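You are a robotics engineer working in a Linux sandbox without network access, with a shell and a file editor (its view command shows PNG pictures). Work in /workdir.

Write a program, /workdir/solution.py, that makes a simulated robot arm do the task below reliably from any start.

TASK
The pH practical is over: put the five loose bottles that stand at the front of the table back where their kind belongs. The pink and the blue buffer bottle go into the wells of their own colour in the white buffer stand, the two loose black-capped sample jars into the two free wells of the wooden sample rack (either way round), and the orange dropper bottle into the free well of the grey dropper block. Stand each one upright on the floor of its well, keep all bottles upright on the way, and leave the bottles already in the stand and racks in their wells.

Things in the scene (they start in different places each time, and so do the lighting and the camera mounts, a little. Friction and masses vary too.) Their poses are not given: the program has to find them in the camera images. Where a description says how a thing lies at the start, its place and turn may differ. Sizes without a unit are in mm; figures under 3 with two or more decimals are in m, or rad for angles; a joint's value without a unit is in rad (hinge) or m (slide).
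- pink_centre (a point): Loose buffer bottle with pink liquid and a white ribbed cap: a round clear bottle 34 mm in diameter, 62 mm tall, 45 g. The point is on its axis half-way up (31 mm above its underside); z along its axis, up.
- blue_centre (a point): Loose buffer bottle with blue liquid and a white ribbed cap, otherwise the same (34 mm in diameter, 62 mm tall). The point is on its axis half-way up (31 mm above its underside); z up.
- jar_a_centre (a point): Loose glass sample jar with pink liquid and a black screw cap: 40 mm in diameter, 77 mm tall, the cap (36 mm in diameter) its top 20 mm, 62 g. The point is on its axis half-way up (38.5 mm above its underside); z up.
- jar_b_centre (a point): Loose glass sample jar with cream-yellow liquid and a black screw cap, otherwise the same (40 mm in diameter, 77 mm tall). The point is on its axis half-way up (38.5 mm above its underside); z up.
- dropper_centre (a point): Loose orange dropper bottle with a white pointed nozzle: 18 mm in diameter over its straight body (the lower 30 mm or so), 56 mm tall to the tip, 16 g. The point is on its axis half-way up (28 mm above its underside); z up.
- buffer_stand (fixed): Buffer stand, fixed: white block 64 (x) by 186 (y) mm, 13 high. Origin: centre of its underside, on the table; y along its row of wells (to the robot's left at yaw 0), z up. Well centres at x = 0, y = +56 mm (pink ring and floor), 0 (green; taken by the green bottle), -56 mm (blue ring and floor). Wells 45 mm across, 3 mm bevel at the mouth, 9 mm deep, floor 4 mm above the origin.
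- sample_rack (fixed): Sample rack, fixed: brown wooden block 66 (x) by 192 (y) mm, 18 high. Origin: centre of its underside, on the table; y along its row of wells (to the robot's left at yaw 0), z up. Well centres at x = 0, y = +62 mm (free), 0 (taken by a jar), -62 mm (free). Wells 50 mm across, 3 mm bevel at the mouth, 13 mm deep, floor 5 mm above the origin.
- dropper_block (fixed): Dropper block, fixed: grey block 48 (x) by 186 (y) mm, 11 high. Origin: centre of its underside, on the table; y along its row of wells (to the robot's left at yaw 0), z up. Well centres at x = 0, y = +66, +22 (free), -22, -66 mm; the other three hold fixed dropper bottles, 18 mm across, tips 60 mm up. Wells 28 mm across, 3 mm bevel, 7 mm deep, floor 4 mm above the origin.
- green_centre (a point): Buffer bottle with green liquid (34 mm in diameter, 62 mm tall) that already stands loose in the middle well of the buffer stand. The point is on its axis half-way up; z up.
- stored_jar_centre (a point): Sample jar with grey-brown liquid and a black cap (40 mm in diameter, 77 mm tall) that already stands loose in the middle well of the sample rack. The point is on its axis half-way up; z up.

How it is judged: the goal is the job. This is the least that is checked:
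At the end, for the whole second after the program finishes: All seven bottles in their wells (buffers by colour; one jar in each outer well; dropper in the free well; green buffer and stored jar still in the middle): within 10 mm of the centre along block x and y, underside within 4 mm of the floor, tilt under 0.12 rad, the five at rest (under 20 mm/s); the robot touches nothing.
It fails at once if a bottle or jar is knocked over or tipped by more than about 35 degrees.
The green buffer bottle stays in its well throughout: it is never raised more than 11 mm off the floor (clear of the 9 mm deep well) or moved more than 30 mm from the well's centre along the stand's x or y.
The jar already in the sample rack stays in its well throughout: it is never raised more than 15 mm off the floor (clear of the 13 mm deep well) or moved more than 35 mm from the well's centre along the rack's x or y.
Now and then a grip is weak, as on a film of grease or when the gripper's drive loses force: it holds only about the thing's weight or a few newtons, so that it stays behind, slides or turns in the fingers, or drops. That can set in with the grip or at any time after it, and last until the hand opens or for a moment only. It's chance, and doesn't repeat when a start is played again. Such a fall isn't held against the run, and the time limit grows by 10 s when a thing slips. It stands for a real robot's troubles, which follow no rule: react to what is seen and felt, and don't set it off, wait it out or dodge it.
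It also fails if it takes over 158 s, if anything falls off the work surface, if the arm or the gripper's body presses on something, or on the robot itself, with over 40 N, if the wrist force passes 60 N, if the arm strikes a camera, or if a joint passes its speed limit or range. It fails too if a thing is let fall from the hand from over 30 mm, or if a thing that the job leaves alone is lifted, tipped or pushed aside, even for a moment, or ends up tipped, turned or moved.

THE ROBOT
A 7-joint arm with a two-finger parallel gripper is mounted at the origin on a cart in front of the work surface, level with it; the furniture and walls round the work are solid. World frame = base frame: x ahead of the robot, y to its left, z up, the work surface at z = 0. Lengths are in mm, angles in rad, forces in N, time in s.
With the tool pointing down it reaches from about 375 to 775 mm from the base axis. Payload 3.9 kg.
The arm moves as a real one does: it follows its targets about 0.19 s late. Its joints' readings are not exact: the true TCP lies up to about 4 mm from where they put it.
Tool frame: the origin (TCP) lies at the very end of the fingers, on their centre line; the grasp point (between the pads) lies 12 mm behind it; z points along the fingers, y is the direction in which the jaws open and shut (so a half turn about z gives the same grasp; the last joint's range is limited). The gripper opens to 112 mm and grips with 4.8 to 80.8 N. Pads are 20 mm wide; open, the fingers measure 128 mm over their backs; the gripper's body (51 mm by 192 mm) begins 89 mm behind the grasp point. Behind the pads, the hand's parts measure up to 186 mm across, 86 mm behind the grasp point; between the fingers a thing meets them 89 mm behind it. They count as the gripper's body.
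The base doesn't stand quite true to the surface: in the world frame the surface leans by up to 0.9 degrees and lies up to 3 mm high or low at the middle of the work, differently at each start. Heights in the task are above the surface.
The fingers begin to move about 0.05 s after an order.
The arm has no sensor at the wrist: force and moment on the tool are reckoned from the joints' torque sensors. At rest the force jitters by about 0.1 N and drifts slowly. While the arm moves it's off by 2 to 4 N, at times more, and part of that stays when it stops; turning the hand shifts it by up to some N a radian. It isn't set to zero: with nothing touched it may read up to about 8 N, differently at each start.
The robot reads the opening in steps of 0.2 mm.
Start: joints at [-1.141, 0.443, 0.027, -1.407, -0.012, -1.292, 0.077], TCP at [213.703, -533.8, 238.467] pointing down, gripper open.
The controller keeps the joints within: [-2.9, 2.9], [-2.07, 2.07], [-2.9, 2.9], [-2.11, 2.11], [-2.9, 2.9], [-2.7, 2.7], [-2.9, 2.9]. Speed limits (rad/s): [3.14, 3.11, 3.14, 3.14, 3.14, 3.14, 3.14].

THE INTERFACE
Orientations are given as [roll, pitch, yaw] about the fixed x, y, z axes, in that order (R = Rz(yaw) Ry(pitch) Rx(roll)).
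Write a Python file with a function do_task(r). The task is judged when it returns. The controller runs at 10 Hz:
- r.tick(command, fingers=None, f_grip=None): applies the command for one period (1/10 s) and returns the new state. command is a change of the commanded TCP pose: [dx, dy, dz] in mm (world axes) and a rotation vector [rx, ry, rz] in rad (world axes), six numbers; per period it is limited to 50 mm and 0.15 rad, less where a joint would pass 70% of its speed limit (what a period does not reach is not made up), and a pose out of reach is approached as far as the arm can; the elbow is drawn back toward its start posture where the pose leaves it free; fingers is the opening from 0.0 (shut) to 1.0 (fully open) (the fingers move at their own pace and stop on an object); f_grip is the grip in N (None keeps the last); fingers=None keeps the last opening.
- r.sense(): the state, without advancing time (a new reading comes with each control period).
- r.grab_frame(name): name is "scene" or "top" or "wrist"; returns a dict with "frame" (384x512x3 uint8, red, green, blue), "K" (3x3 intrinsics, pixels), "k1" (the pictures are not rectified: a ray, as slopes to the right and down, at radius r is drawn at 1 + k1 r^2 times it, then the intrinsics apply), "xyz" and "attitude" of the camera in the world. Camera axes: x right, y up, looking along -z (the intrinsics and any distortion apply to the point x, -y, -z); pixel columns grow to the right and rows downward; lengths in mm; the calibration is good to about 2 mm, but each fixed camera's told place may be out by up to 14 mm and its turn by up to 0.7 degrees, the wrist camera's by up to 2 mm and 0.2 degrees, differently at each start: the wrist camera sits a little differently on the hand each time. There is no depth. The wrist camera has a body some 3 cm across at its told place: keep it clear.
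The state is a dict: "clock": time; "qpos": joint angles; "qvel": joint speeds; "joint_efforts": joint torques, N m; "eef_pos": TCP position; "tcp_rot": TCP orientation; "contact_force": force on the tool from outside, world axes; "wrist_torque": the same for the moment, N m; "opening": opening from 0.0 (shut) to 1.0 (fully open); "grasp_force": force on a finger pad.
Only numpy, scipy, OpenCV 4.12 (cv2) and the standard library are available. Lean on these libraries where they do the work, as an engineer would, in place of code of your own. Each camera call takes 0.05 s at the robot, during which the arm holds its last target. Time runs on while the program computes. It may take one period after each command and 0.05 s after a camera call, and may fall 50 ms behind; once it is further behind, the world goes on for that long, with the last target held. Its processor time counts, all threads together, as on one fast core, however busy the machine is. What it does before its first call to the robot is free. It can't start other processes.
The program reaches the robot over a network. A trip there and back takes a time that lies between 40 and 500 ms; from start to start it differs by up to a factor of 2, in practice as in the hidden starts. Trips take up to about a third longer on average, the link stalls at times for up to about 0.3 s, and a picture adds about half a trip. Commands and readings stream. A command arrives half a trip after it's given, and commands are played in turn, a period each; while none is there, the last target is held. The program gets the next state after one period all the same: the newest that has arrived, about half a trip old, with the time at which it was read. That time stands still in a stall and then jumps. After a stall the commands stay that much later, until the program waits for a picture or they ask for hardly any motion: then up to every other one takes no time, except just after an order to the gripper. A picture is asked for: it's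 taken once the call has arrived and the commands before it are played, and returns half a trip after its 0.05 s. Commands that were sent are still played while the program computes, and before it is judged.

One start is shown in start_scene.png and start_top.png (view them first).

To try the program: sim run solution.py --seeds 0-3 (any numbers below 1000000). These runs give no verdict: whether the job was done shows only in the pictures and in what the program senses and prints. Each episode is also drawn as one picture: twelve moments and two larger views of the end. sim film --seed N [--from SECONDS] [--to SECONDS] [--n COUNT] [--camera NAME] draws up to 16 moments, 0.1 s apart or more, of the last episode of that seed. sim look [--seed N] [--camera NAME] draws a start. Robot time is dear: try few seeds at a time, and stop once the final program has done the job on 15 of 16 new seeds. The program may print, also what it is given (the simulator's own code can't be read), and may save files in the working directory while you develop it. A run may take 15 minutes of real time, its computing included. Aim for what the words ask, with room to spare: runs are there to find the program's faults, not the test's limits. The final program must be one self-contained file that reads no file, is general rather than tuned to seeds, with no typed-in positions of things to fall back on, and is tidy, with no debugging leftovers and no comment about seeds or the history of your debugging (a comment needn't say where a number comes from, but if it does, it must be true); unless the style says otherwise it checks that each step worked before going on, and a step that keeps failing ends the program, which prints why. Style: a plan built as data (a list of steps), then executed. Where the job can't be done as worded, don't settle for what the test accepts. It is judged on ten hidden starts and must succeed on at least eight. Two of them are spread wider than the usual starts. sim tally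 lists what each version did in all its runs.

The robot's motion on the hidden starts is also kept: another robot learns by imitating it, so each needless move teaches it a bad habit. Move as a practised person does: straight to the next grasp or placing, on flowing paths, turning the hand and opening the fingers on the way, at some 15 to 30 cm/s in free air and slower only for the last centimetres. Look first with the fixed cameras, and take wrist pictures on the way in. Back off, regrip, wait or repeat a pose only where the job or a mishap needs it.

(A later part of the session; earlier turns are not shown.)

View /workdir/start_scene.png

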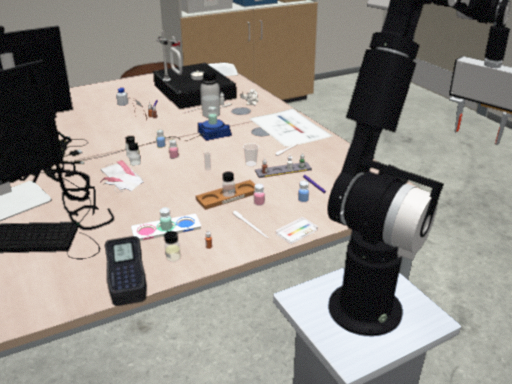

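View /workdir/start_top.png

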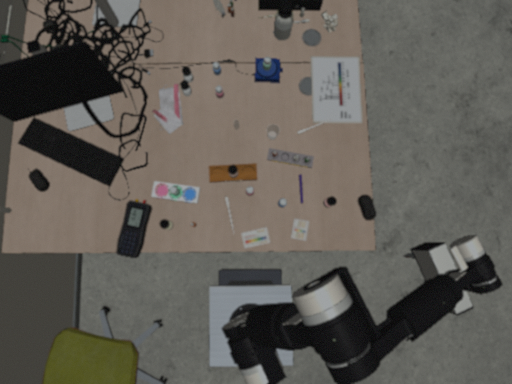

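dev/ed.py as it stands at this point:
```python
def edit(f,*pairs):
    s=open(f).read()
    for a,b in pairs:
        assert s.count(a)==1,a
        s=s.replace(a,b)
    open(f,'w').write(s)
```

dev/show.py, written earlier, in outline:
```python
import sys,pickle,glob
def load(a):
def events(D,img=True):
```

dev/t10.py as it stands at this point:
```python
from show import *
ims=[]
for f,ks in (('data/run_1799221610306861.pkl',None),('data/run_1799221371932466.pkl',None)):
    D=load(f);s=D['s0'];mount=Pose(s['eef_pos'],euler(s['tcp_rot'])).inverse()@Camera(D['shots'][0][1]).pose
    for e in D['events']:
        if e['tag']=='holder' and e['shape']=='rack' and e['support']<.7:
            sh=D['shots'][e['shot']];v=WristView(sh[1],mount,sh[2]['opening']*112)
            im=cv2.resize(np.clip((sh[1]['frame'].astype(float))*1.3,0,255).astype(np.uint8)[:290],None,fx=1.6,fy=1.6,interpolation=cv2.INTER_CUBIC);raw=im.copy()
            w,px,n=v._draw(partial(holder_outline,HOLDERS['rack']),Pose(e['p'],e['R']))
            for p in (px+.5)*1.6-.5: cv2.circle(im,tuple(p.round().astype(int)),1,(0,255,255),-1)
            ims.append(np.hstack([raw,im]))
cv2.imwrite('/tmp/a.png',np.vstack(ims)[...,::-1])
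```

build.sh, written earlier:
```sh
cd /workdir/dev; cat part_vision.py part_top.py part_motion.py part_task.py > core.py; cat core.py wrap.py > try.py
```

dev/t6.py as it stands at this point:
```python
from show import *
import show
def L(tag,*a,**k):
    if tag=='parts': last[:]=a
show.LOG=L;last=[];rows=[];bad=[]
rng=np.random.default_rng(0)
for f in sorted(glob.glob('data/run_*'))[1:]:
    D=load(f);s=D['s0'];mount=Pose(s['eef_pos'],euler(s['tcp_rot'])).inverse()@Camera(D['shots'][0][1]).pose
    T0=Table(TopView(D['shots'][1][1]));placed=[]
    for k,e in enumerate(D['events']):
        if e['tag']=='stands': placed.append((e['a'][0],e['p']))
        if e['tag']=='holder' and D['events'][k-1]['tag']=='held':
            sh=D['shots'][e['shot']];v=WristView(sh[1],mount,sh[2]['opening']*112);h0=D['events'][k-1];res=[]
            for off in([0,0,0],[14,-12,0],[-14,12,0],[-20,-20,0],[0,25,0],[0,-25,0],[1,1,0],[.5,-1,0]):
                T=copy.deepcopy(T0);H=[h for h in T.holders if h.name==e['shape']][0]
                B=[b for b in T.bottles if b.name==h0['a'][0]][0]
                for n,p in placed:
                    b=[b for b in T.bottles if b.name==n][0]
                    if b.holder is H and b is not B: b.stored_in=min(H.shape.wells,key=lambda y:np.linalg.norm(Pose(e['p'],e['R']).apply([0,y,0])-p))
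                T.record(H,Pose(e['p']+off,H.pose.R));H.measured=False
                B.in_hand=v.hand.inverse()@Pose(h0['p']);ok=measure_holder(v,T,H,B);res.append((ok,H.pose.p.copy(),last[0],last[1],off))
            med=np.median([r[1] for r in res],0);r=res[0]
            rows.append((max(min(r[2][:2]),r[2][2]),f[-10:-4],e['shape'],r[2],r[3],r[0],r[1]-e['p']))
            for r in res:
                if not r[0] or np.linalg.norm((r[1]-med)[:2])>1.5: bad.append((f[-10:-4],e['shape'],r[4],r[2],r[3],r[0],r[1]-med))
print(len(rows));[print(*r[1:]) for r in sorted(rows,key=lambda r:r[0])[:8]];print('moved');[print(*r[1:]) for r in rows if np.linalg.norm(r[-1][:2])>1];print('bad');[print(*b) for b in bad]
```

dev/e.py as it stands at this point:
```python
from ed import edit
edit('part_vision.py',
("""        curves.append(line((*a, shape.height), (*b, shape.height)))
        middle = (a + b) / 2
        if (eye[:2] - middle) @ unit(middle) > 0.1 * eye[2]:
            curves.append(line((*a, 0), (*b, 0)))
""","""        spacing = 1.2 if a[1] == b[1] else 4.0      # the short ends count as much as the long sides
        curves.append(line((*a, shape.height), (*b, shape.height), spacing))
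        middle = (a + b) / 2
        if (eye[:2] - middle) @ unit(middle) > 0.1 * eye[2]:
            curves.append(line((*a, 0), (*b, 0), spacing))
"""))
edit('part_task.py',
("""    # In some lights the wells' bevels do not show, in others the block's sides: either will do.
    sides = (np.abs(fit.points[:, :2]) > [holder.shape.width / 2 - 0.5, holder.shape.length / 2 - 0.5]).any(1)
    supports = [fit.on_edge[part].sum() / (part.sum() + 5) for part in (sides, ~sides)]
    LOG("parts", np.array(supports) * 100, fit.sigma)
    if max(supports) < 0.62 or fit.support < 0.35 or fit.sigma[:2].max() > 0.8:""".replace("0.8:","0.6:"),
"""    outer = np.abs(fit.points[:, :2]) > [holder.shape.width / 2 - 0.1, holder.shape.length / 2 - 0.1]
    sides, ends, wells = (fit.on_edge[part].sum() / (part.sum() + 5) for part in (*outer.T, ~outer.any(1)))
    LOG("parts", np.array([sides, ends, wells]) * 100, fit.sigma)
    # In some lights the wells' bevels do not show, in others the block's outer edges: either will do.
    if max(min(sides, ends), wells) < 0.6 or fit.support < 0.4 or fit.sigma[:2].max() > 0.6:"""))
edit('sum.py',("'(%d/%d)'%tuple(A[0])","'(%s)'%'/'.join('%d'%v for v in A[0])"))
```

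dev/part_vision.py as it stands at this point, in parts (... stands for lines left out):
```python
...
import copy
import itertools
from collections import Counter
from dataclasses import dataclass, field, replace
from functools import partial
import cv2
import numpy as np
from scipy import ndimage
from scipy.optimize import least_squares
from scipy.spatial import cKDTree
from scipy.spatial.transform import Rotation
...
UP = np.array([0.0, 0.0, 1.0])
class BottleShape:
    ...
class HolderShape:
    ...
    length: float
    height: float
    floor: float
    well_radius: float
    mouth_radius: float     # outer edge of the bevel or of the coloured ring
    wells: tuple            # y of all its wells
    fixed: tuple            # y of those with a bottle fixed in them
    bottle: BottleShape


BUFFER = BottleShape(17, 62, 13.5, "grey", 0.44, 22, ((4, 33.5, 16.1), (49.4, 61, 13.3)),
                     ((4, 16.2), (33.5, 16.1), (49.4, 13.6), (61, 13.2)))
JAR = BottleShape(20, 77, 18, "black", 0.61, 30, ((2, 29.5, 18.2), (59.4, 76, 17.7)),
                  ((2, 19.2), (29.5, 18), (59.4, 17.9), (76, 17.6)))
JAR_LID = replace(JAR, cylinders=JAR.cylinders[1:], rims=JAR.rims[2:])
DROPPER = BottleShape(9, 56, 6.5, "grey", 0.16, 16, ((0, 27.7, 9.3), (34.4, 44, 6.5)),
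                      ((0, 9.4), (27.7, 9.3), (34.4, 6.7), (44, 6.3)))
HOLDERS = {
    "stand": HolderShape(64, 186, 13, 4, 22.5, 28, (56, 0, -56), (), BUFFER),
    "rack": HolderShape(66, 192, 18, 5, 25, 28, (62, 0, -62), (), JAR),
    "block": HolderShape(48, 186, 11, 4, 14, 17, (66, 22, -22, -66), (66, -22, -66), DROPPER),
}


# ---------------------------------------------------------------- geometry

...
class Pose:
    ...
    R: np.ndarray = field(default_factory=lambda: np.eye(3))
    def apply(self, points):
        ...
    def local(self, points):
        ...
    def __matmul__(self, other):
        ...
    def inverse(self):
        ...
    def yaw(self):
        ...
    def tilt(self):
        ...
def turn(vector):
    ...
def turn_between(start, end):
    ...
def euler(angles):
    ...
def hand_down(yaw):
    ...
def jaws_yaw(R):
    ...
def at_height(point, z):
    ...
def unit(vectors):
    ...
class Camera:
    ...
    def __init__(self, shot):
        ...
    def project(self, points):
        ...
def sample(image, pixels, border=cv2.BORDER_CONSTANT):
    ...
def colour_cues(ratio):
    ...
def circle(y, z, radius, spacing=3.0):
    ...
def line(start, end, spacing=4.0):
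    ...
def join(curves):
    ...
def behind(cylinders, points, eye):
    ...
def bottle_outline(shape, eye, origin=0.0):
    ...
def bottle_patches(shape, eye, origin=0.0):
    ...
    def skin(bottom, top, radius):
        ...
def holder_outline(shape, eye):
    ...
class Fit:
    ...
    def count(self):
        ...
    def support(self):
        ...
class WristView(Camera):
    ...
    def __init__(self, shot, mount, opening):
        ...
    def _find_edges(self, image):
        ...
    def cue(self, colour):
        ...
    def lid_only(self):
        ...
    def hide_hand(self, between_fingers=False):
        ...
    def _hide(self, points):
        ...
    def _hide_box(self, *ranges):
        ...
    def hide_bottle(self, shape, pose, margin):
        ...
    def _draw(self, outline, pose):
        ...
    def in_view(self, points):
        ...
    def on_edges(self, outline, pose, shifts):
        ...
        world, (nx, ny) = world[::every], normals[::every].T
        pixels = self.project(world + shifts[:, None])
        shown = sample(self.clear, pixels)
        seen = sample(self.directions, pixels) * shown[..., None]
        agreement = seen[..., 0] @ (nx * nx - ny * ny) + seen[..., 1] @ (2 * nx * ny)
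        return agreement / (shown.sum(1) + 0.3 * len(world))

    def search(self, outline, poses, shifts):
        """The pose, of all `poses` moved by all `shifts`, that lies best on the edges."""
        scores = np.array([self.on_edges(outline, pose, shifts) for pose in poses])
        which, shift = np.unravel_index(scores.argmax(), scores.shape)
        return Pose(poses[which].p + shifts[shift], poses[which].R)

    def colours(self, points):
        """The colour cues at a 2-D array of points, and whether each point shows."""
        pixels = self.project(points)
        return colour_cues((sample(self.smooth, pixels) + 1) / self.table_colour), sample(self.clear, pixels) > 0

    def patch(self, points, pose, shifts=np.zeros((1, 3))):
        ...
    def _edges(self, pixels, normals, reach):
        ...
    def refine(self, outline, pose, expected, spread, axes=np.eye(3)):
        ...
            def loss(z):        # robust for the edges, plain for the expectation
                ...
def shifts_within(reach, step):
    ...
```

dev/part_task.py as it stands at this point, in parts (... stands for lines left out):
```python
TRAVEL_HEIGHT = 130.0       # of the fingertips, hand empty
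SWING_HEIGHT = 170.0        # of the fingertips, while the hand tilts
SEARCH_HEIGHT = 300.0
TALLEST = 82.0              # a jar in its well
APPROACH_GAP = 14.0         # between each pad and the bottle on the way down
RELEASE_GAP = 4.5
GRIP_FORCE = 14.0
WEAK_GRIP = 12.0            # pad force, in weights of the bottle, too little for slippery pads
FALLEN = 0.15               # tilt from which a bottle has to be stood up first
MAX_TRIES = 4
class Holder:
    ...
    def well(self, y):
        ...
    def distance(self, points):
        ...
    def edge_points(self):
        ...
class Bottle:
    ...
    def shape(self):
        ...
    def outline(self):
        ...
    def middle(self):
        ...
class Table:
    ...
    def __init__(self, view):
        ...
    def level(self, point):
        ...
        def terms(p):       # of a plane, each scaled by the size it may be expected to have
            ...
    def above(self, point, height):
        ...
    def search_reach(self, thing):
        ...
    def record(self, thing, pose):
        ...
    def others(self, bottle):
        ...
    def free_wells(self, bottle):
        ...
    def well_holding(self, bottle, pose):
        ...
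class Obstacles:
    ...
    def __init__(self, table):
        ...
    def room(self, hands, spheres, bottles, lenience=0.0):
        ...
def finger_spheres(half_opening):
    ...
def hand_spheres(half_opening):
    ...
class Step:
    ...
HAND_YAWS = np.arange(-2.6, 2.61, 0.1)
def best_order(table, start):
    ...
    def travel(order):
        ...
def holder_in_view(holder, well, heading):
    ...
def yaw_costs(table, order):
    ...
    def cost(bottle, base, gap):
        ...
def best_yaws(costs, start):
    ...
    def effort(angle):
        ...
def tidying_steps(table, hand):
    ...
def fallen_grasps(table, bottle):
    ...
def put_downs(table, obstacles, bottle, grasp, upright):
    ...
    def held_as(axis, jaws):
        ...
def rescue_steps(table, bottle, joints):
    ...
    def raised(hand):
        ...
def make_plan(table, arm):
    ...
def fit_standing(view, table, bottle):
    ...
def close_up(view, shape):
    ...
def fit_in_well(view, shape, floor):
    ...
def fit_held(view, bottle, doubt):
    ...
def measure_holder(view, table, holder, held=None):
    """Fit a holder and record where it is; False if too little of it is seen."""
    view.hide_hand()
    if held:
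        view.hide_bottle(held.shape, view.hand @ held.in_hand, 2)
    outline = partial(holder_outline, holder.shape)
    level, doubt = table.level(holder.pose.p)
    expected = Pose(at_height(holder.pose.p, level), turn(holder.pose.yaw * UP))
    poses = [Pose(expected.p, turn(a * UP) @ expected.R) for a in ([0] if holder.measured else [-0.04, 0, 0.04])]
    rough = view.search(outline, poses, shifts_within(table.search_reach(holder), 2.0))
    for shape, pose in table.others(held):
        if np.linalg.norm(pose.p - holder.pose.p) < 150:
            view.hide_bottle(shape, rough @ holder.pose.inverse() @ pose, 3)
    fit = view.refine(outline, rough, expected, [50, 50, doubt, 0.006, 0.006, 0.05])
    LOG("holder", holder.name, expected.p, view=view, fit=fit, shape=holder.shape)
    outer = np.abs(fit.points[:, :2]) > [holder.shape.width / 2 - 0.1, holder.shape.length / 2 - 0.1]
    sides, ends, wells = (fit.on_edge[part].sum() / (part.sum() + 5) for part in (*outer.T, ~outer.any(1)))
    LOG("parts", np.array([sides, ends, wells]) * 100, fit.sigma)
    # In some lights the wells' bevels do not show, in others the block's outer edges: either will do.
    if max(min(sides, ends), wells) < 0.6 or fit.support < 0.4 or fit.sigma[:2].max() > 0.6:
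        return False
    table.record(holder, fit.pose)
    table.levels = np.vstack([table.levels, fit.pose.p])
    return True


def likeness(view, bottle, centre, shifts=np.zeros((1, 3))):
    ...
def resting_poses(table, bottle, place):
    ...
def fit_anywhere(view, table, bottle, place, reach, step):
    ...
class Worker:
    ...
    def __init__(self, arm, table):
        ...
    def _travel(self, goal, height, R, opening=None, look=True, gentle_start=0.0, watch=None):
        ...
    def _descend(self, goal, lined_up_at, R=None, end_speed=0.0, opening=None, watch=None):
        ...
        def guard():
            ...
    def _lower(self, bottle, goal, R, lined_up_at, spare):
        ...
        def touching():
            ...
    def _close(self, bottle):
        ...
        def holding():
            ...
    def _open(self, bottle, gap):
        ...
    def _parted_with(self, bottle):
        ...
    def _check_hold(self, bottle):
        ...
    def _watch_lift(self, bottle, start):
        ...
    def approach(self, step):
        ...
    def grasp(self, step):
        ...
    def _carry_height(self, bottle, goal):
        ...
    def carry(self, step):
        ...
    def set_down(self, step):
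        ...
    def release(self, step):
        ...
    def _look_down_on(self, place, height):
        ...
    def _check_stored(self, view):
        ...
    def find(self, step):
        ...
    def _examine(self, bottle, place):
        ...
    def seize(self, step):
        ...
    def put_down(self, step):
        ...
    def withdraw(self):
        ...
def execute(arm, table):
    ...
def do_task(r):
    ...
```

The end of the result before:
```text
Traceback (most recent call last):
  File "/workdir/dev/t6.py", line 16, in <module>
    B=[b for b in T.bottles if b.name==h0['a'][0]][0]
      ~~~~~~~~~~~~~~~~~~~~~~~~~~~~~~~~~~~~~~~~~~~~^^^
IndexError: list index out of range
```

```bash
cd /workdir/dev; sed -i "s/B=\[b for b in T.bottles if b.name==h0\['a'\]\[0\]\]\[0\]/B=([b for b in T.bottles if b.name==h0['a'][0]]+[b for b in T.bottles if b.holder is H][-1:])[0]/; s/b=\[b for b in T.bottles if b.name==n\]\[0\]/b=([b for b in T.bottles if b.name==n]+[B])[0]/" t6.py; OMP_NUM_THREADS=1 python3 t6.py
```

```text
90
306861 rack [91.4 55.  28. ] [0.1 0.1 0.5] False [0. 0. 0.]
860332 rack [73.1 93.3 60.9] [0.1 0.1 0.4] True [ 0.  -0.  -0.3]
967671 rack [75.  92.2 17.6] [0.3 0.7 4. ] False [0. 0. 0.]
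226377 block [79.5 90.7 83.6] [0.1 0.1 0.4] True [-0.   0.1 -0.3]
473701 rack [85.4 95.7 72.7] [0.2 0.3 1.6] True [ 0.   0.2 -0.6]
172989 rack [92.8 85.9 39.3] [0.1 0.1 0.8] True [ 0.  -0.   0.2]
172989 rack [92.8 85.9 40.6] [0.1 0.1 0.7] True [ 0.  -0.   0.2]
620032 rack [86.4 92.4 74.1] [0.2 0.3 1.2] True [-0.   0.1 -0.1]
moved
294920 rack [18.9 89.8 88.5] [0.1 0.2 0.7] True [0.2 1.4 3.1]
932466 rack [93.9 87.2 35.5] [0.1 0.1 0.6] True [-0.2  6.3 -0.2]
306861 rack [94.1 89.8 23.8] [0.1 0.1 0.7] True [ 0.   7.  -0.6]
bad
967671 rack [0, 0, 0] [75.  92.2 17.6] [0.3 0.7 4. ] False [0.  0.5 0. ]
967671 rack [14, -12, 0] [75.  92.2 17.6] [0.3 0.7 4. ] False [ 14.  -11.5   0. ]
967671 rack [-14, 12, 0] [75.  92.2 17.6] [0.3 0.7 4.1] False [-14.   12.5   0. ]
967671 rack [-20, -20, 0] [75.  92.  17.6] [0.3 0.7 3.9] False [-20.  -19.5   0. ]
967671 rack [0, 25, 0] [75.  92.2 17.6] [0.3 0.7 4.1] False [ 0.  25.5  0. ]
967671 rack [0, -25, 0] [76.  57.3 11.8] [0.3 0.6 3.8] False [  0.  -24.5   0. ]
967671 rack [1, 1, 0] [75.  92.2 17.6] [0.3 0.7 4. ] False [1.  1.5 0. ]
967671 rack [0.5, -1, 0] [75.  92.2 17.6] [0.3 0.7 4. ] False [ 0.5 -0.5  0. ]
473701 rack [-20, -20, 0] [85.4 48.7 50.8] [0.2 0.4 1.9] False [-20.  -20.2   0.4]
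473701 rack [0, -25, 0] [85.4 47.8 46.9] [0.2 0.4 1.9] False [ -0.  -25.2   0.4]
860332 rack [0, 25, 0] [96.2 58.6 51.3] [0.1 0.1 0.4] False [-0.  25.1 -0.3]
860332 rack [1, 1, 0] [54.4 47.2 71.9] [0.1 0.1 0.5] True [-4.8  0.9 -3.3]
860332 rack [0.5, -1, 0] [57.4 48.6 71. ] [0.1 0.1 0.5] True [-4.8  0.9 -3.2]
306861 rack [14, -12, 0] [85.7 47.8 27.3] [0.2 0.3 1. ] False [ 14.  -12.   -0.1]
306861 rack [-20, -20, 0] [85.7 47.8 26.7] [0.2 0.3 1. ] False [-20.  -20.   -0.1]
306861 rack [0, -25, 0] [86.8 47.8 26.9] [0.1 0.3 1.1] False [  0.  -25.   -0.1]
306861 rack [-20, -20, 0] [93.8 30.  19.2] [0.1 0.1 0.7] False [-20.  -27.    0.7]
306861 rack [0, 0, 0] [91.4 55.  28. ] [0.1 0.1 0.5] False [0.  0.5 0. ]
306861 rack [14, -12, 0] [91.4 55.  28. ] [0.1 0.1 0.5] False [ 14.  -11.5   0. ]
306861 rack [-14, 12, 0] [91.4 55.  28. ] [0.1 0.1 0.5] False [-14.   12.5   0. ]
306861 rack [-20, -20, 0] [92.6 55.  27.5] [0.1 0.2 0.5] False [-20.  -19.5   0. ]
306861 rack [0, 25, 0] [69.7 54.1 28.1] [0.1 0.1 0.5] False [ 0.  25.5  0. ]
306861 rack [0, -25, 0] [69.7 54.1 27.6] [0.1 0.1 0.5] False [  0.  -24.5   0. ]
306861 rack [1, 1, 0] [85.9 50.  27.5] [0.1 0.2 0.6] False [1.  1.5 0. ]
306861 rack [0.5, -1, 0] [92.2 51.3 29.4] [0.1 0.2 0.6] False [ 0.5 -0.5  0. ]
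```

```bash
cd /workdir/dev; cp part_vision.py /tmp/pv.py; cp part_task.py /tmp/pt.py; cat > e.py <<'E'
from ed import edit
edit('part_vision.py',
('''    def search(self, outline, poses, shifts):
        """The pose, of all `poses` moved by all `shifts`, that lies best on the edges."""
        scores = np.array([self.on_edges(outline, pose, shifts) for pose in poses])
        which, shift = np.unravel_index(scores.argmax(), scores.shape)
        return Pose(poses[which].p + shifts[shift], poses[which].R)
''','''    def candidates(self, outline, poses, shifts):
        """Distinct poses, of all `poses` moved by all `shifts`, in the order of how well they lie on edges."""
        scores = np.array([self.on_edges(outline, pose, shifts) for pose in poses])
        while True:
            which, shift = np.unravel_index(scores.argmax(), scores.shape)
            yield Pose(poses[which].p + shifts[shift], poses[which].R)
            scores[:, np.linalg.norm(shifts - shifts[shift], axis=1) < 3] = -1

    def search(self, outline, poses, shifts):
        return next(self.candidates(outline, poses, shifts))
'''))
edit('part_task.py',
("""    rough = view.search(outline, poses, shifts_within(table.search_reach(holder), 2.0))
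    for shape""","""    guesses = list(itertools.islice(view.candidates(outline, poses, shifts_within(table.search_reach(holder), 2.0)), 4))
    for shape"""),
("rough @ holder.pose.inverse() @ pose, 3)","guesses[0] @ holder.pose.inverse() @ pose, 3)"),
("""    fit = view.refine(outline, rough, expected, [50, 50, doubt, 0.006, 0.006, 0.05])
""","""    fit = max((view.refine(outline, guess, expected, [50, 50, doubt, 0.006, 0.006, 0.05]) for guess in guesses),
              key=lambda fit: fit.support)
"""))
E
python3 e.py; sh build.sh; sed -i 's/^rng=.*/import time;tt=[]/; s/;ok=measure_holder(v,T,H,B);/;t=time.process_time();ok=measure_holder(v,T,H,B);tt.append(time.process_time()-t);/; s/^print(len(rows));/print(len(rows),np.mean(tt));/' t6.py;  OMP_NUM_THREADS=1 python3 t6.py | grep -v 967671
```

```text
90 0.051299239169444615
306861 rack [91.4 55.  28. ] [0.1 0.1 0.5] False [0. 0. 0.]
860332 rack [73.1 93.3 60.9] [0.1 0.1 0.4] True [ 0.  -0.  -0.3]
226377 block [79.5 90.7 83.6] [0.1 0.1 0.4] True [-0.   0.1 -0.3]
473701 rack [85.4 95.7 72.7] [0.2 0.3 1.6] True [ 0.   0.2 -0.6]
172989 rack [92.8 85.9 39.3] [0.1 0.1 0.8] True [ 0.  -0.   0.2]
172989 rack [92.8 85.9 40.6] [0.1 0.1 0.7] True [ 0.  -0.   0.2]
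095245 rack [80.6 93.2 86.8] [0.1 0.1 0.3] True [-0.2 -0.   0.3]
moved
294920 rack [18.9 89.8 88.5] [0.1 0.2 0.7] True [0.2 1.4 3.1]
932466 rack [93.9 87.2 35.5] [0.1 0.1 0.6] True [-0.2  6.3 -0.2]
306861 rack [94.1 89.8 23.8] [0.1 0.1 0.7] True [ 0.   7.  -0.6]
bad
294920 rack [-14, 12, 0] [41.5 80.9 92.3] [0.1 0.2 0.7] True [-0.2 -1.7 -4. ]
294920 rack [1, 1, 0] [41.5 65.2 76.7] [0.1 0.2 1. ] True [-2.5 -0.6 -0.3]
306861 rack [0, -25, 0] [86.8 47.8 26.9] [0.1 0.3 1.1] False [ -0.  -25.   -0.1]
306861 rack [-20, -20, 0] [93.8 30.  19.2] [0.1 0.1 0.7] False [-20.  -27.    0.7]
306861 rack [0, 0, 0] [91.4 55.  28. ] [0.1 0.1 0.5] False [-0.1  0.1 -0.3]
306861 rack [14, -12, 0] [91.4 55.  28. ] [0.1 0.1 0.5] False [ 13.9 -11.9  -0.3]
306861 rack [-14, 12, 0] [91.4 55.  28. ] [0.1 0.1 0.5] False [-14.1  12.1  -0.3]
306861 rack [-20, -20, 0] [92.6 55.  27.5] [0.1 0.2 0.5] False [-20.1 -19.9  -0.3]
```

```bash
cd /workdir/dev; cat > t10.py <<'E'
from show import *
ims=[]
f=glob.glob('data/run_*294920.pkl')[0]
D=load(f);s=D['s0'];mount=Pose(s['eef_pos'],euler(s['tcp_rot'])).inverse()@Camera(D['shots'][0][1]).pose
print(Table(TopView(D['shots'][1][1])).holders[1].pose.yaw)
for e in D['events']:
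    if e['tag']=='holder' and e['shape']=='rack':
        print(e['p'],e['support'],Pose(e['p'],e['R']).yaw,e['a'])
        sh=D['shots'][e['shot']];v=WristView(sh[1],mount,sh[2]['opening']*112)
        im=cv2.resize(sh[1]['frame'][:290],None,fx=1.6,fy=1.6,interpolation=cv2.INTER_CUBIC);raw=im.copy()
        w,px,n=v._draw(partial(holder_outline,HOLDERS['rack']),Pose(e['p'],e['R']))
        for p in (px+.5)*1.6-.5: cv2.circle(im,tuple(p.round().astype(int)),1,(0,255,255),-1)
        ims.append(np.hstack([raw,im]))
cv2.imwrite('/tmp/a.png',np.vstack(ims)[...,::-1])
E
python3 t10.py
```

View /tmp/a.png

```text
0.09334193253889668
[615.7 -83.4   0.9] 0.7849462365591398 0.09643530747524962 ('rack', array([619.8, -87.2,   1.2]))
[614.1 -83.6   0.5] 1.0 0.09634027490205692 ('rack', array([615.7, -83.4,   0.9]))
```

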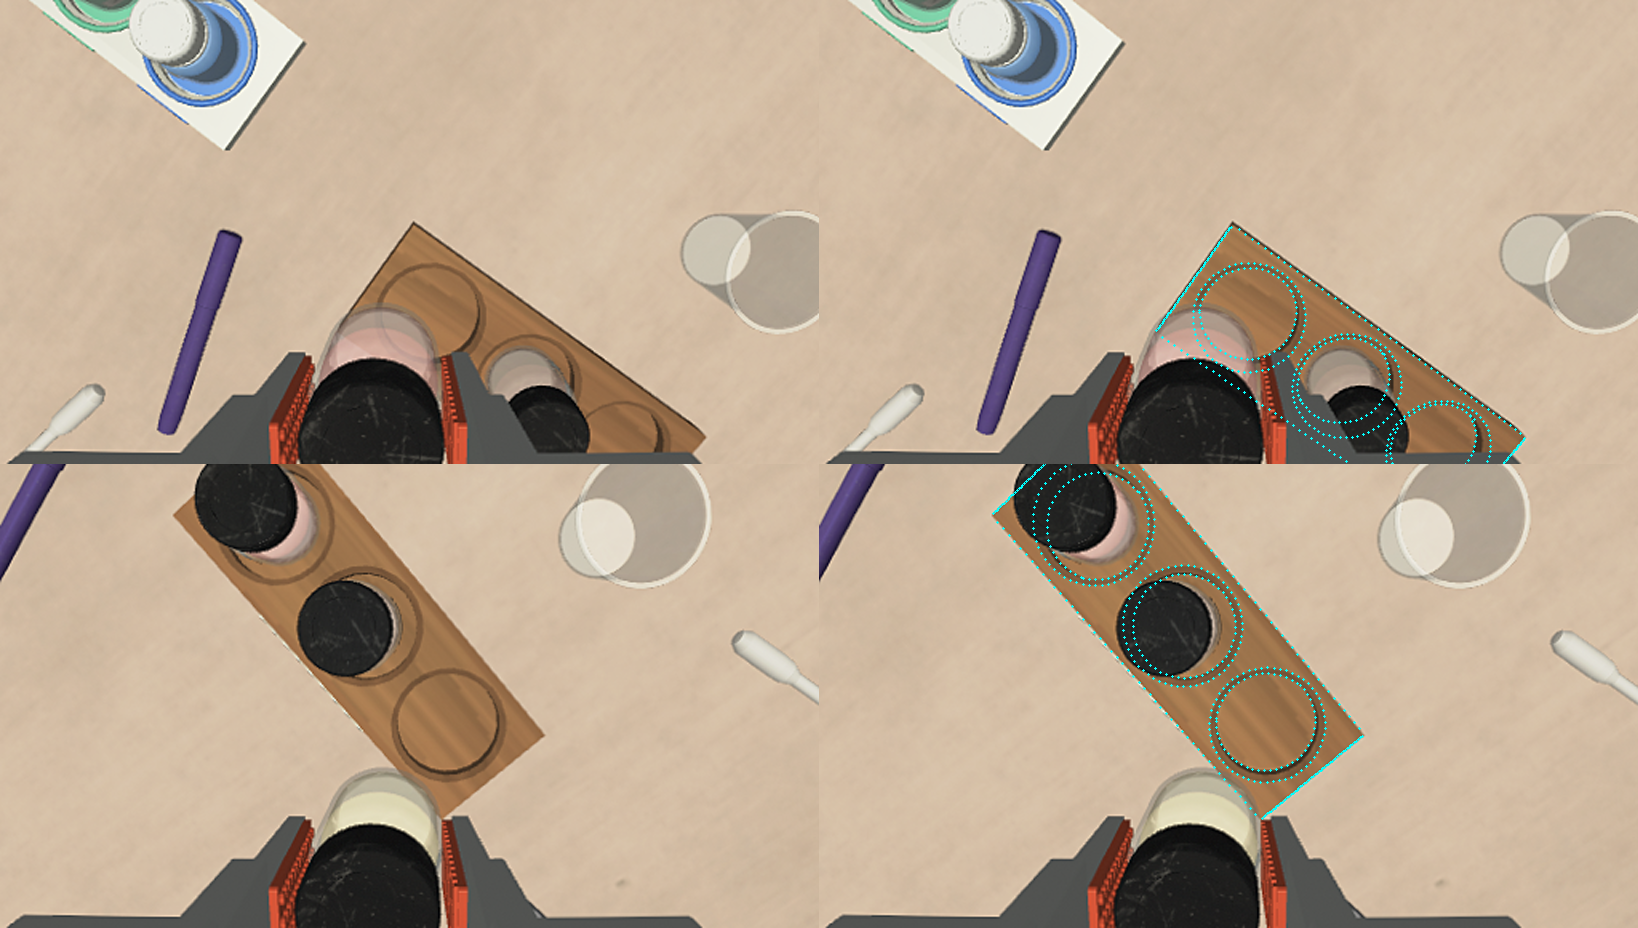

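```bash
cd /workdir/dev; cat > e.py <<'E'
from ed import edit
edit('part_vision.py',
("""        curves.append(line((*a, shape.height), (*b, shape.height), spacing))
        middle = (a + b) / 2
        if (eye[:2] - middle) @ unit(middle) > 0.1 * eye[2]:
            curves.append(line((*a, 0), (*b, 0), spacing))
""","""        middle = (a + b) / 2
        face = shape.height * (eye[:2] - middle) @ unit(middle) / eye[2]       # how wide the side looks
        for z in (shape.height,) if face < 0.3 else (0,) if face < 2.8 else (0, shape.height):
            curves.append(line((*a, z), (*b, z), spacing))
"""))
edit('part_task.py',("if max(min(sides, ends), wells) < 0.6 or fit.support < 0.4 or fit.sigma[:2].max() > 0.6:",
"if not (wells > 0.6 or sides > 0.6 and ends > 0.45) or fit.support < 0.4 or fit.sigma[:2].max() > 0.6:"))
E
python3 e.py; sh build.sh;  OMP_NUM_THREADS=1 python3 t6.py
```

```text
90 0.052179860416666675
306861 rack [91.4 55.  28. ] [0.1 0.1 0.5] True [ 0.  -0.8 -1.2]
860332 rack [59.3 91.8 58.2] [0.1 0.1 0.4] False [0. 0. 0.]
967671 rack [76.  91.4 46.2] [0.3 0.7 4.1] False [0. 0. 0.]
473701 rack [85.4 95.7 74.2] [0.2 0.3 1.6] True [ 0.   0.2 -0.5]
172989 rack [92.8 85.9 39.3] [0.1 0.1 0.8] True [ 0.  -0.   0.2]
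172989 rack [92.8 85.9 40.6] [0.1 0.1 0.7] True [ 0.  -0.   0.2]
620032 rack [89.4 86.8 81.7] [0.1 0.3 1.3] True [-0.4  0.4 -1.7]
932466 rack [93.9 87.2 35.5] [0.1 0.1 0.6] True [-0.2  6.3 -0.2]
moved
541220 stand [89.6 91.4 79.3] [0.1 0.2 0.8] True [ 0.   1.4 -3.2]
620032 stand [91.5 91.4 96.2] [0.1 0.1 0.5] True [ 0.1  1.  -2.6]
932466 rack [93.9 87.2 35.5] [0.1 0.1 0.6] True [-0.2  6.3 -0.2]
306861 rack [94.1 89.8 23.8] [0.1 0.1 0.7] True [ 0.   7.  -0.6]
bad
967671 rack [0, 0, 0] [76.  91.4 46.2] [0.3 0.7 4.1] False [0.  0.5 0. ]
967671 rack [14, -12, 0] [76.  91.2 50. ] [0.3 0.7 3.9] False [ 14.  -11.5   0. ]
967671 rack [-14, 12, 0] [76.  91.4 46.2] [0.3 0.7 4.1] False [-14.   12.5   0. ]
967671 rack [-20, -20, 0] [76.  91.9 46.2] [0.3 0.7 3.9] False [-20.  -19.5   0. ]
967671 rack [0, 25, 0] [76.9 91.7 46.2] [0.3 0.7 4.1] False [ 0.  25.5  0. ]
967671 rack [0, -25, 0] [76.  91.4 46.2] [0.3 0.7 3.9] False [  0.  -24.5   0. ]
967671 rack [1, 1, 0] [76.  91.4 46.2] [0.3 0.7 4.1] False [1.  1.5 0. ]
967671 rack [0.5, -1, 0] [76.  91.9 46.2] [0.3 0.7 4. ] False [ 0.5 -0.5  0. ]
877107 stand [0, 0, 0] [88.9 91.4 86. ] [0.1 0.2 1. ] True [ 0.  -2.9  7.4]
877107 stand [14, -12, 0] [88.9 91.4 86. ] [0.1 0.2 1. ] True [ 0.  -2.9  7.4]
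877107 stand [-14, 12, 0] [88.9 91.4 86. ] [0.1 0.2 1. ] True [ 0.  -2.9  7.4]
860332 rack [0, 0, 0] [59.3 91.8 58.2] [0.1 0.1 0.4] False [-0.   0.1 -0.3]
860332 rack [14, -12, 0] [59.3 91.8 60. ] [0.1 0.1 0.4] False [ 14.  -11.9  -0.3]
860332 rack [-14, 12, 0] [59.3 91.8 58.2] [0.1 0.1 0.4] False [-14.   12.1  -0.3]
306861 rack [-20, -20, 0] [93.8 30.  19.2] [0.1 0.1 0.7] False [-20.  -27.    0.7]
```

```bash
cd /workdir/dev; cat > t10.py <<'E'
from show import *
import show
ims=[]
def L(tag,*a,**k):
    if tag=='holder': last[:]=[k['fit']]
show.LOG=L;last=[]
for n,h in (('877107','stand'),('541220','stand'),('620032','stand'),('860332','rack')):
  f=glob.glob('data/run_*%s.pkl'%n)[0]
  D=load(f);s=D['s0'];mount=Pose(s['eef_pos'],euler(s['tcp_rot'])).inverse()@Camera(D['shots'][0][1]).pose
  T0=Table(TopView(D['shots'][1][1]));worst=(-1,)
  for k,e in enumerate(D['events']):
    if e['tag']=='holder' and e['shape']==h and D['events'][k-1]['tag']=='held':
        print(n,e['p'],round(e['support'],2),e['a'])
        sh=D['shots'][e['shot']];v=WristView(sh[1],mount,sh[2]['opening']*112)
        for off in ([0,0,0],[1,1,0]):
            T=copy.deepcopy(T0);H=[x for x in T.holders if x.name==h][0];B=[b for b in T.bottles if b.holder is H][-1]
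            T.record(H,Pose(e['p']+off,H.pose.R));H.measured=False;B.in_hand=v.hand.inverse()@Pose(D['events'][k-1]['p']);measure_holder(v,T,H,B);F=last[0];print('    ',F.pose.p,round(F.support,2))
            d=np.linalg.norm(F.pose.p-e['p'])+1-F.support
            if d>worst[0]: worst=(d,sh,v,F)
  _,sh,v,F=worst
  im=cv2.resize(sh[1]['frame'][:290],None,fx=1.6,fy=1.6,interpolation=cv2.INTER_CUBIC);raw=im.copy()
  for p,o in zip((v.project(F.pose.apply(F.points))+.5)*1.6-.5,F.on_edge): cv2.circle(im,tuple(p.round().astype(int)),1,(0,255,255) if o else (255,0,0),-1)
  ims.append(np.hstack([raw,im]))
cv2.imwrite('/tmp/a.png',np.vstack(ims)[...,::-1])
E
python3 t10.py
```

View /tmp/a.png

```text
877107 [639.3 234.4   2.1] 0.95 ('stand', array([642.8, 236.2,   0. ]))
     [639.3 234.3   2.2] 0.96
     [639.2 237.4  -6.6] 0.81
877107 [640.3 234.6   1.6] 0.91 ('stand', array([639.3, 234.4,   2. ]))
     [640.3 234.6   1.7] 0.91
     [640.3 234.6   1.7] 0.91
541220 [605.6 -69.7   3.7] 0.88 ('stand', array([610.9, -65.6,   0. ]))
     [605.6 -68.3   0.4] 0.91
     [605.7 -68.3   0.3] 0.9
541220 [607.2 -70.    3.7] 0.94 ('stand', array([605.6, -69.7,   3.3]))
     [607.2 -69.9   4. ] 0.93
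     [607.2 -69.9   4. ] 0.94
620032 [ 682.6 -217.3   -0.5] 0.99 ('stand', array([ 681. , -220.8,    0. ]))
     [ 682.7 -216.2   -3.1] 0.99
     [ 682.7 -216.2   -3.1] 0.99
620032 [ 683.5 -218.6    0.7] 0.95 ('stand', array([ 682.6, -217.3,   -0.5]))
     [ 683.4 -218.6    1. ] 0.96
     [ 683.5 -218.6    1.1] 0.95
860332 [561.3 323.1   3.5] 0.84 ('rack', array([572.8, 313. ,  -0.4]))
     [560.5 323.2   3.8] 0.66
     [561.4 322.9   3.8] 0.85
860332 [562.4 322.8   3.8] 0.69 ('rack', array([561.3, 323.1,   3.3]))
     [561.8 322.9   3. ] 0.82
     [561.8 322.9   2.9] 0.82
```

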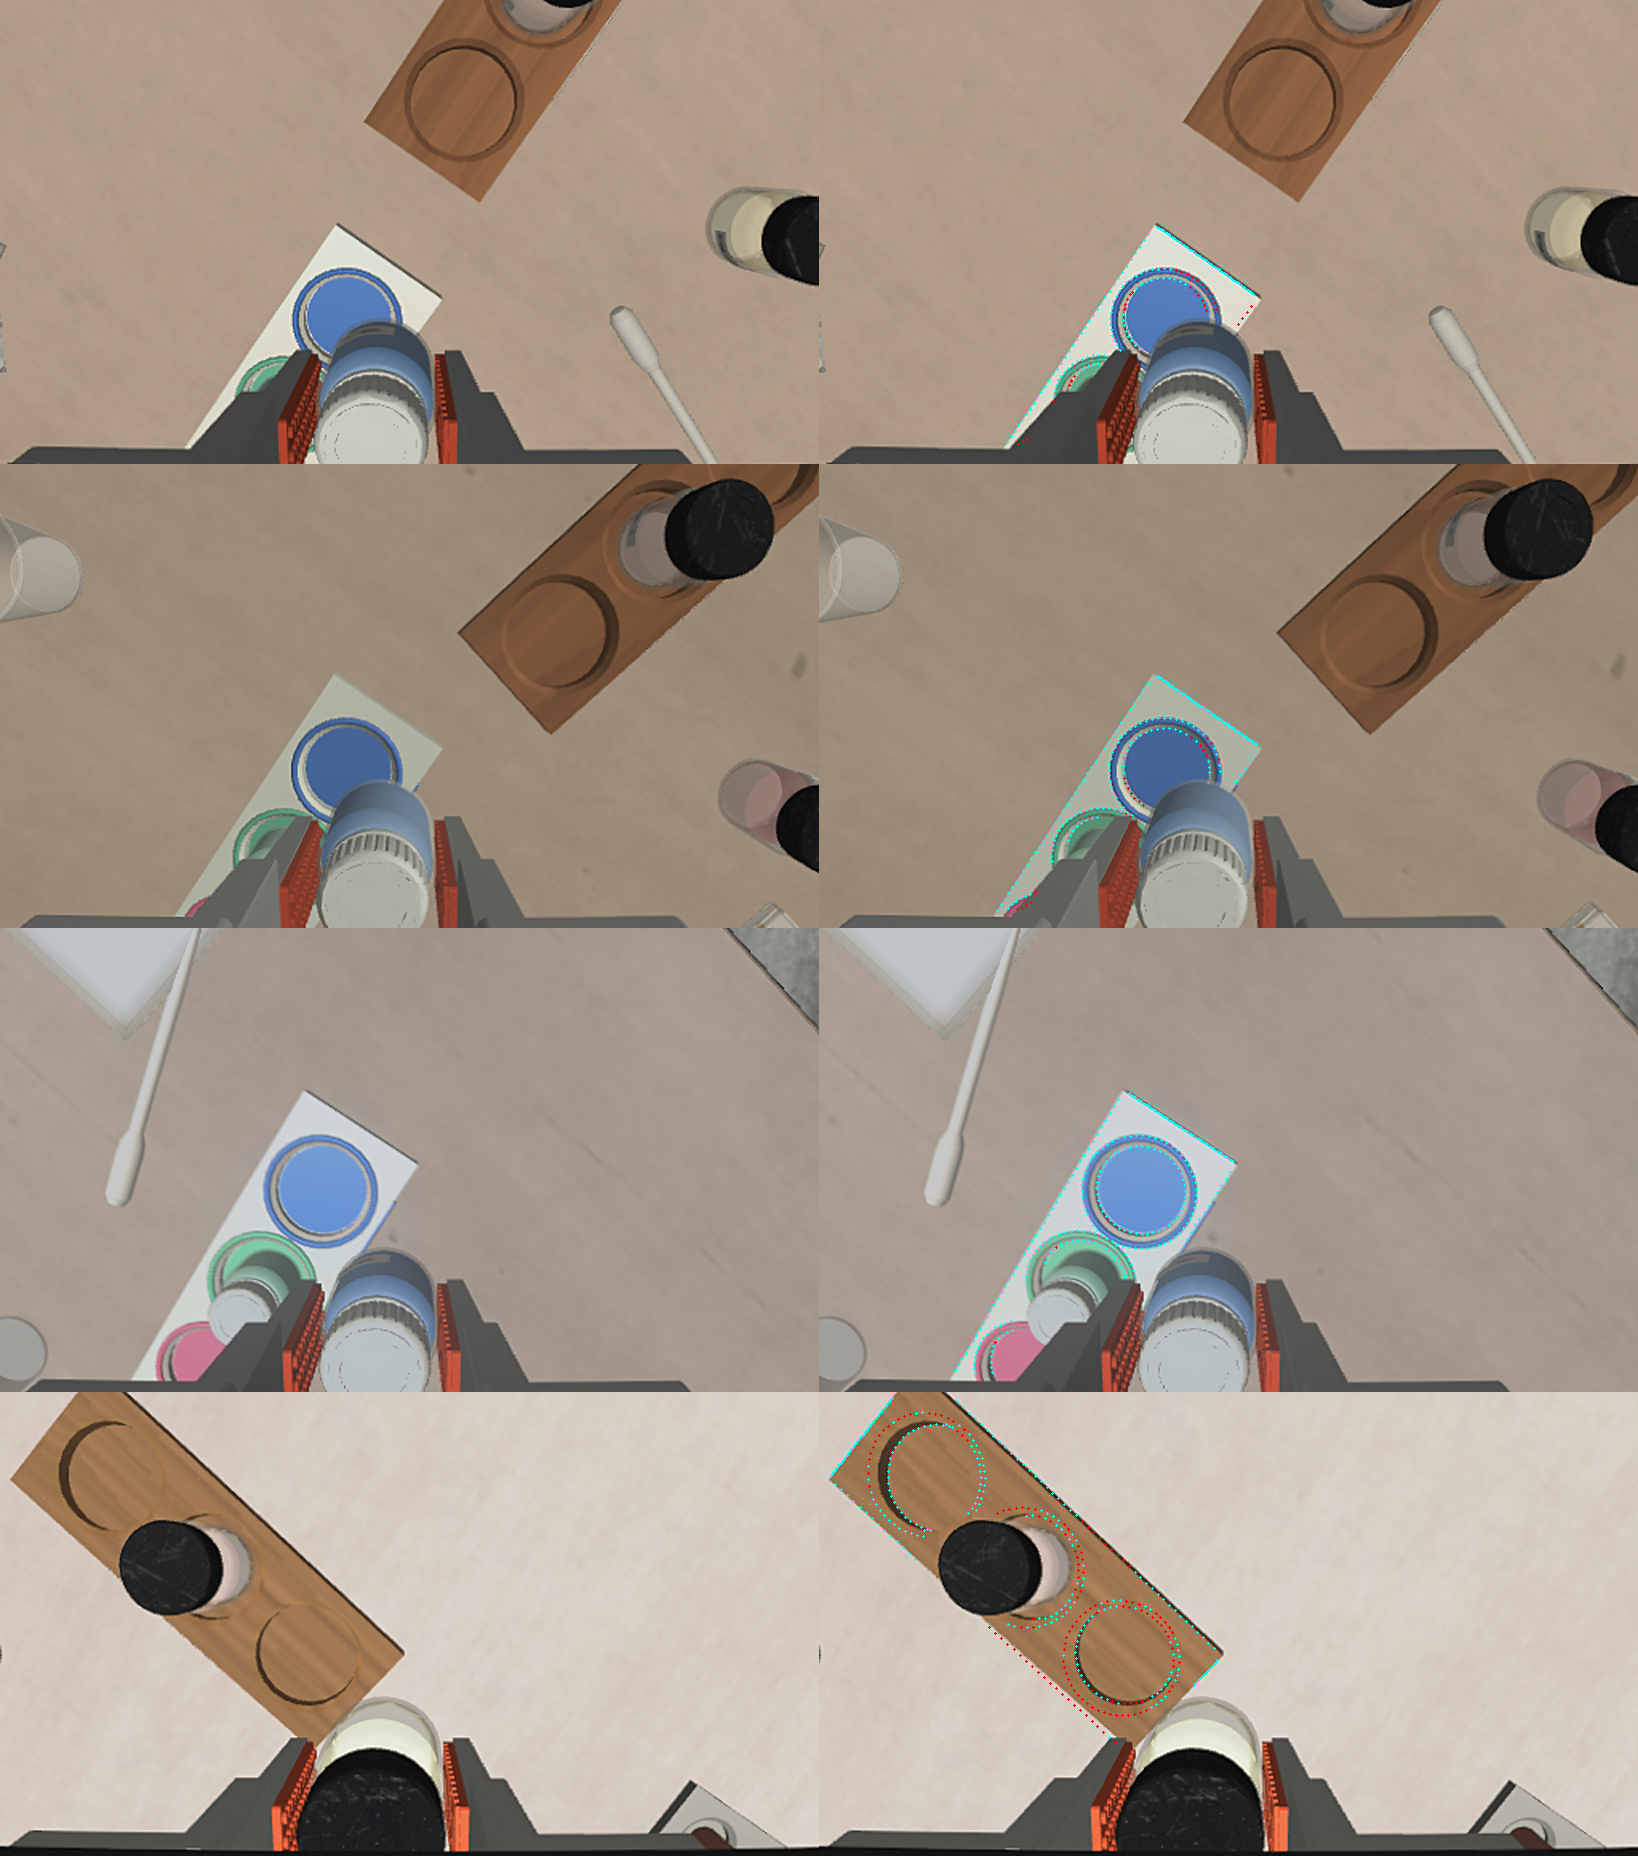

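```bash
cd /workdir/dev; cat > e.py <<'E'
from ed import edit
edit('part_vision.py',
("""        for z in (shape.height,) if face < 0.3 else (0,) if face < 2.8 else (0, shape.height):
""","""        thin_edge = 0 if shape.dark and face > 0.3 else shape.height
        for z in (0, shape.height) if face > 2.4 else (thin_edge,):
"""),
("""    bottle: BottleShape

""","""    bottle: BottleShape
    dark: bool = False      # of a side that looks thin, the lower edge shows best

"""),
("(62, 0, -62), (), JAR)","(62, 0, -62), (), JAR, dark=True)"),
("scores[:, np.linalg.norm(shifts","scores[which, np.linalg.norm(shifts"))
edit('part_task.py',
("""    guesses = list(itertools.islice(view.candidates(outline, poses, shifts_within(table.search_reach(holder), 2.0)), 4))
""","""    shifts = shifts_within(table.search_reach(holder), 2.0)
    guesses = list(itertools.islice(view.candidates(outline, poses, shifts), 4))
"""),
("""    fit = max((view.refine(outline, guess, expected, [50, 50, doubt, 0.006, 0.006, 0.05]) for guess in guesses),
              key=lambda fit: fit.support)
""","""    refine = partial(view.refine, outline, expected=expected, spread=[50, 50, doubt, 0.006, 0.006, 0.05])
    fit = refine(max(map(refine, guesses), key=lambda fit: fit.support).pose)
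"""))
E
python3 e.py; sh build.sh;  OMP_NUM_THREADS=1 python3 t6.py | grep -v '967671 rack \[[-0-9., ]*\] \[.*\[.*\['
```

```text
90 0.06097779744444439
967671 rack [76.  92.  38.5] [0.3 0.7 4. ] False [0. 0. 0.]
226377 block [82.2 90.7 83.6] [0.1 0.1 0.4] True [-0.   0.1 -0.3]
473701 rack [85.4 95.7 72.7] [0.2 0.3 1.6] True [ 0.   0.2 -0.4]
172989 rack [92.8 85.9 38. ] [0.1 0.1 0.8] True [ 0.  -0.   0.2]
172989 rack [92.8 85.9 40.6] [0.1 0.1 0.8] True [ 0. -0.  0.]
306861 rack [93.8 86.8 57.8] [0.1 0.1 0.4] True [-0.  -0.1  0.2]
932466 rack [93.9 87.2 35.6] [0.1 0.1 0.6] True [-0.2  6.3 -0.3]
369742 rack [93.4 87.8 59.6] [0.1 0.1 0.5] True [-0.  -0.   0.2]
moved
932466 rack [93.9 87.2 35.6] [0.1 0.1 0.6] True [-0.2  6.3 -0.3]
306861 rack [94.1 89.8 24.3] [0.1 0.1 0.7] True [ 0.   7.  -0.7]
bad
306861 rack [-20, -20, 0] [93.8 33.3 19. ] [0.1 0.1 0.7] False [-20.  -27.    0.7]
```

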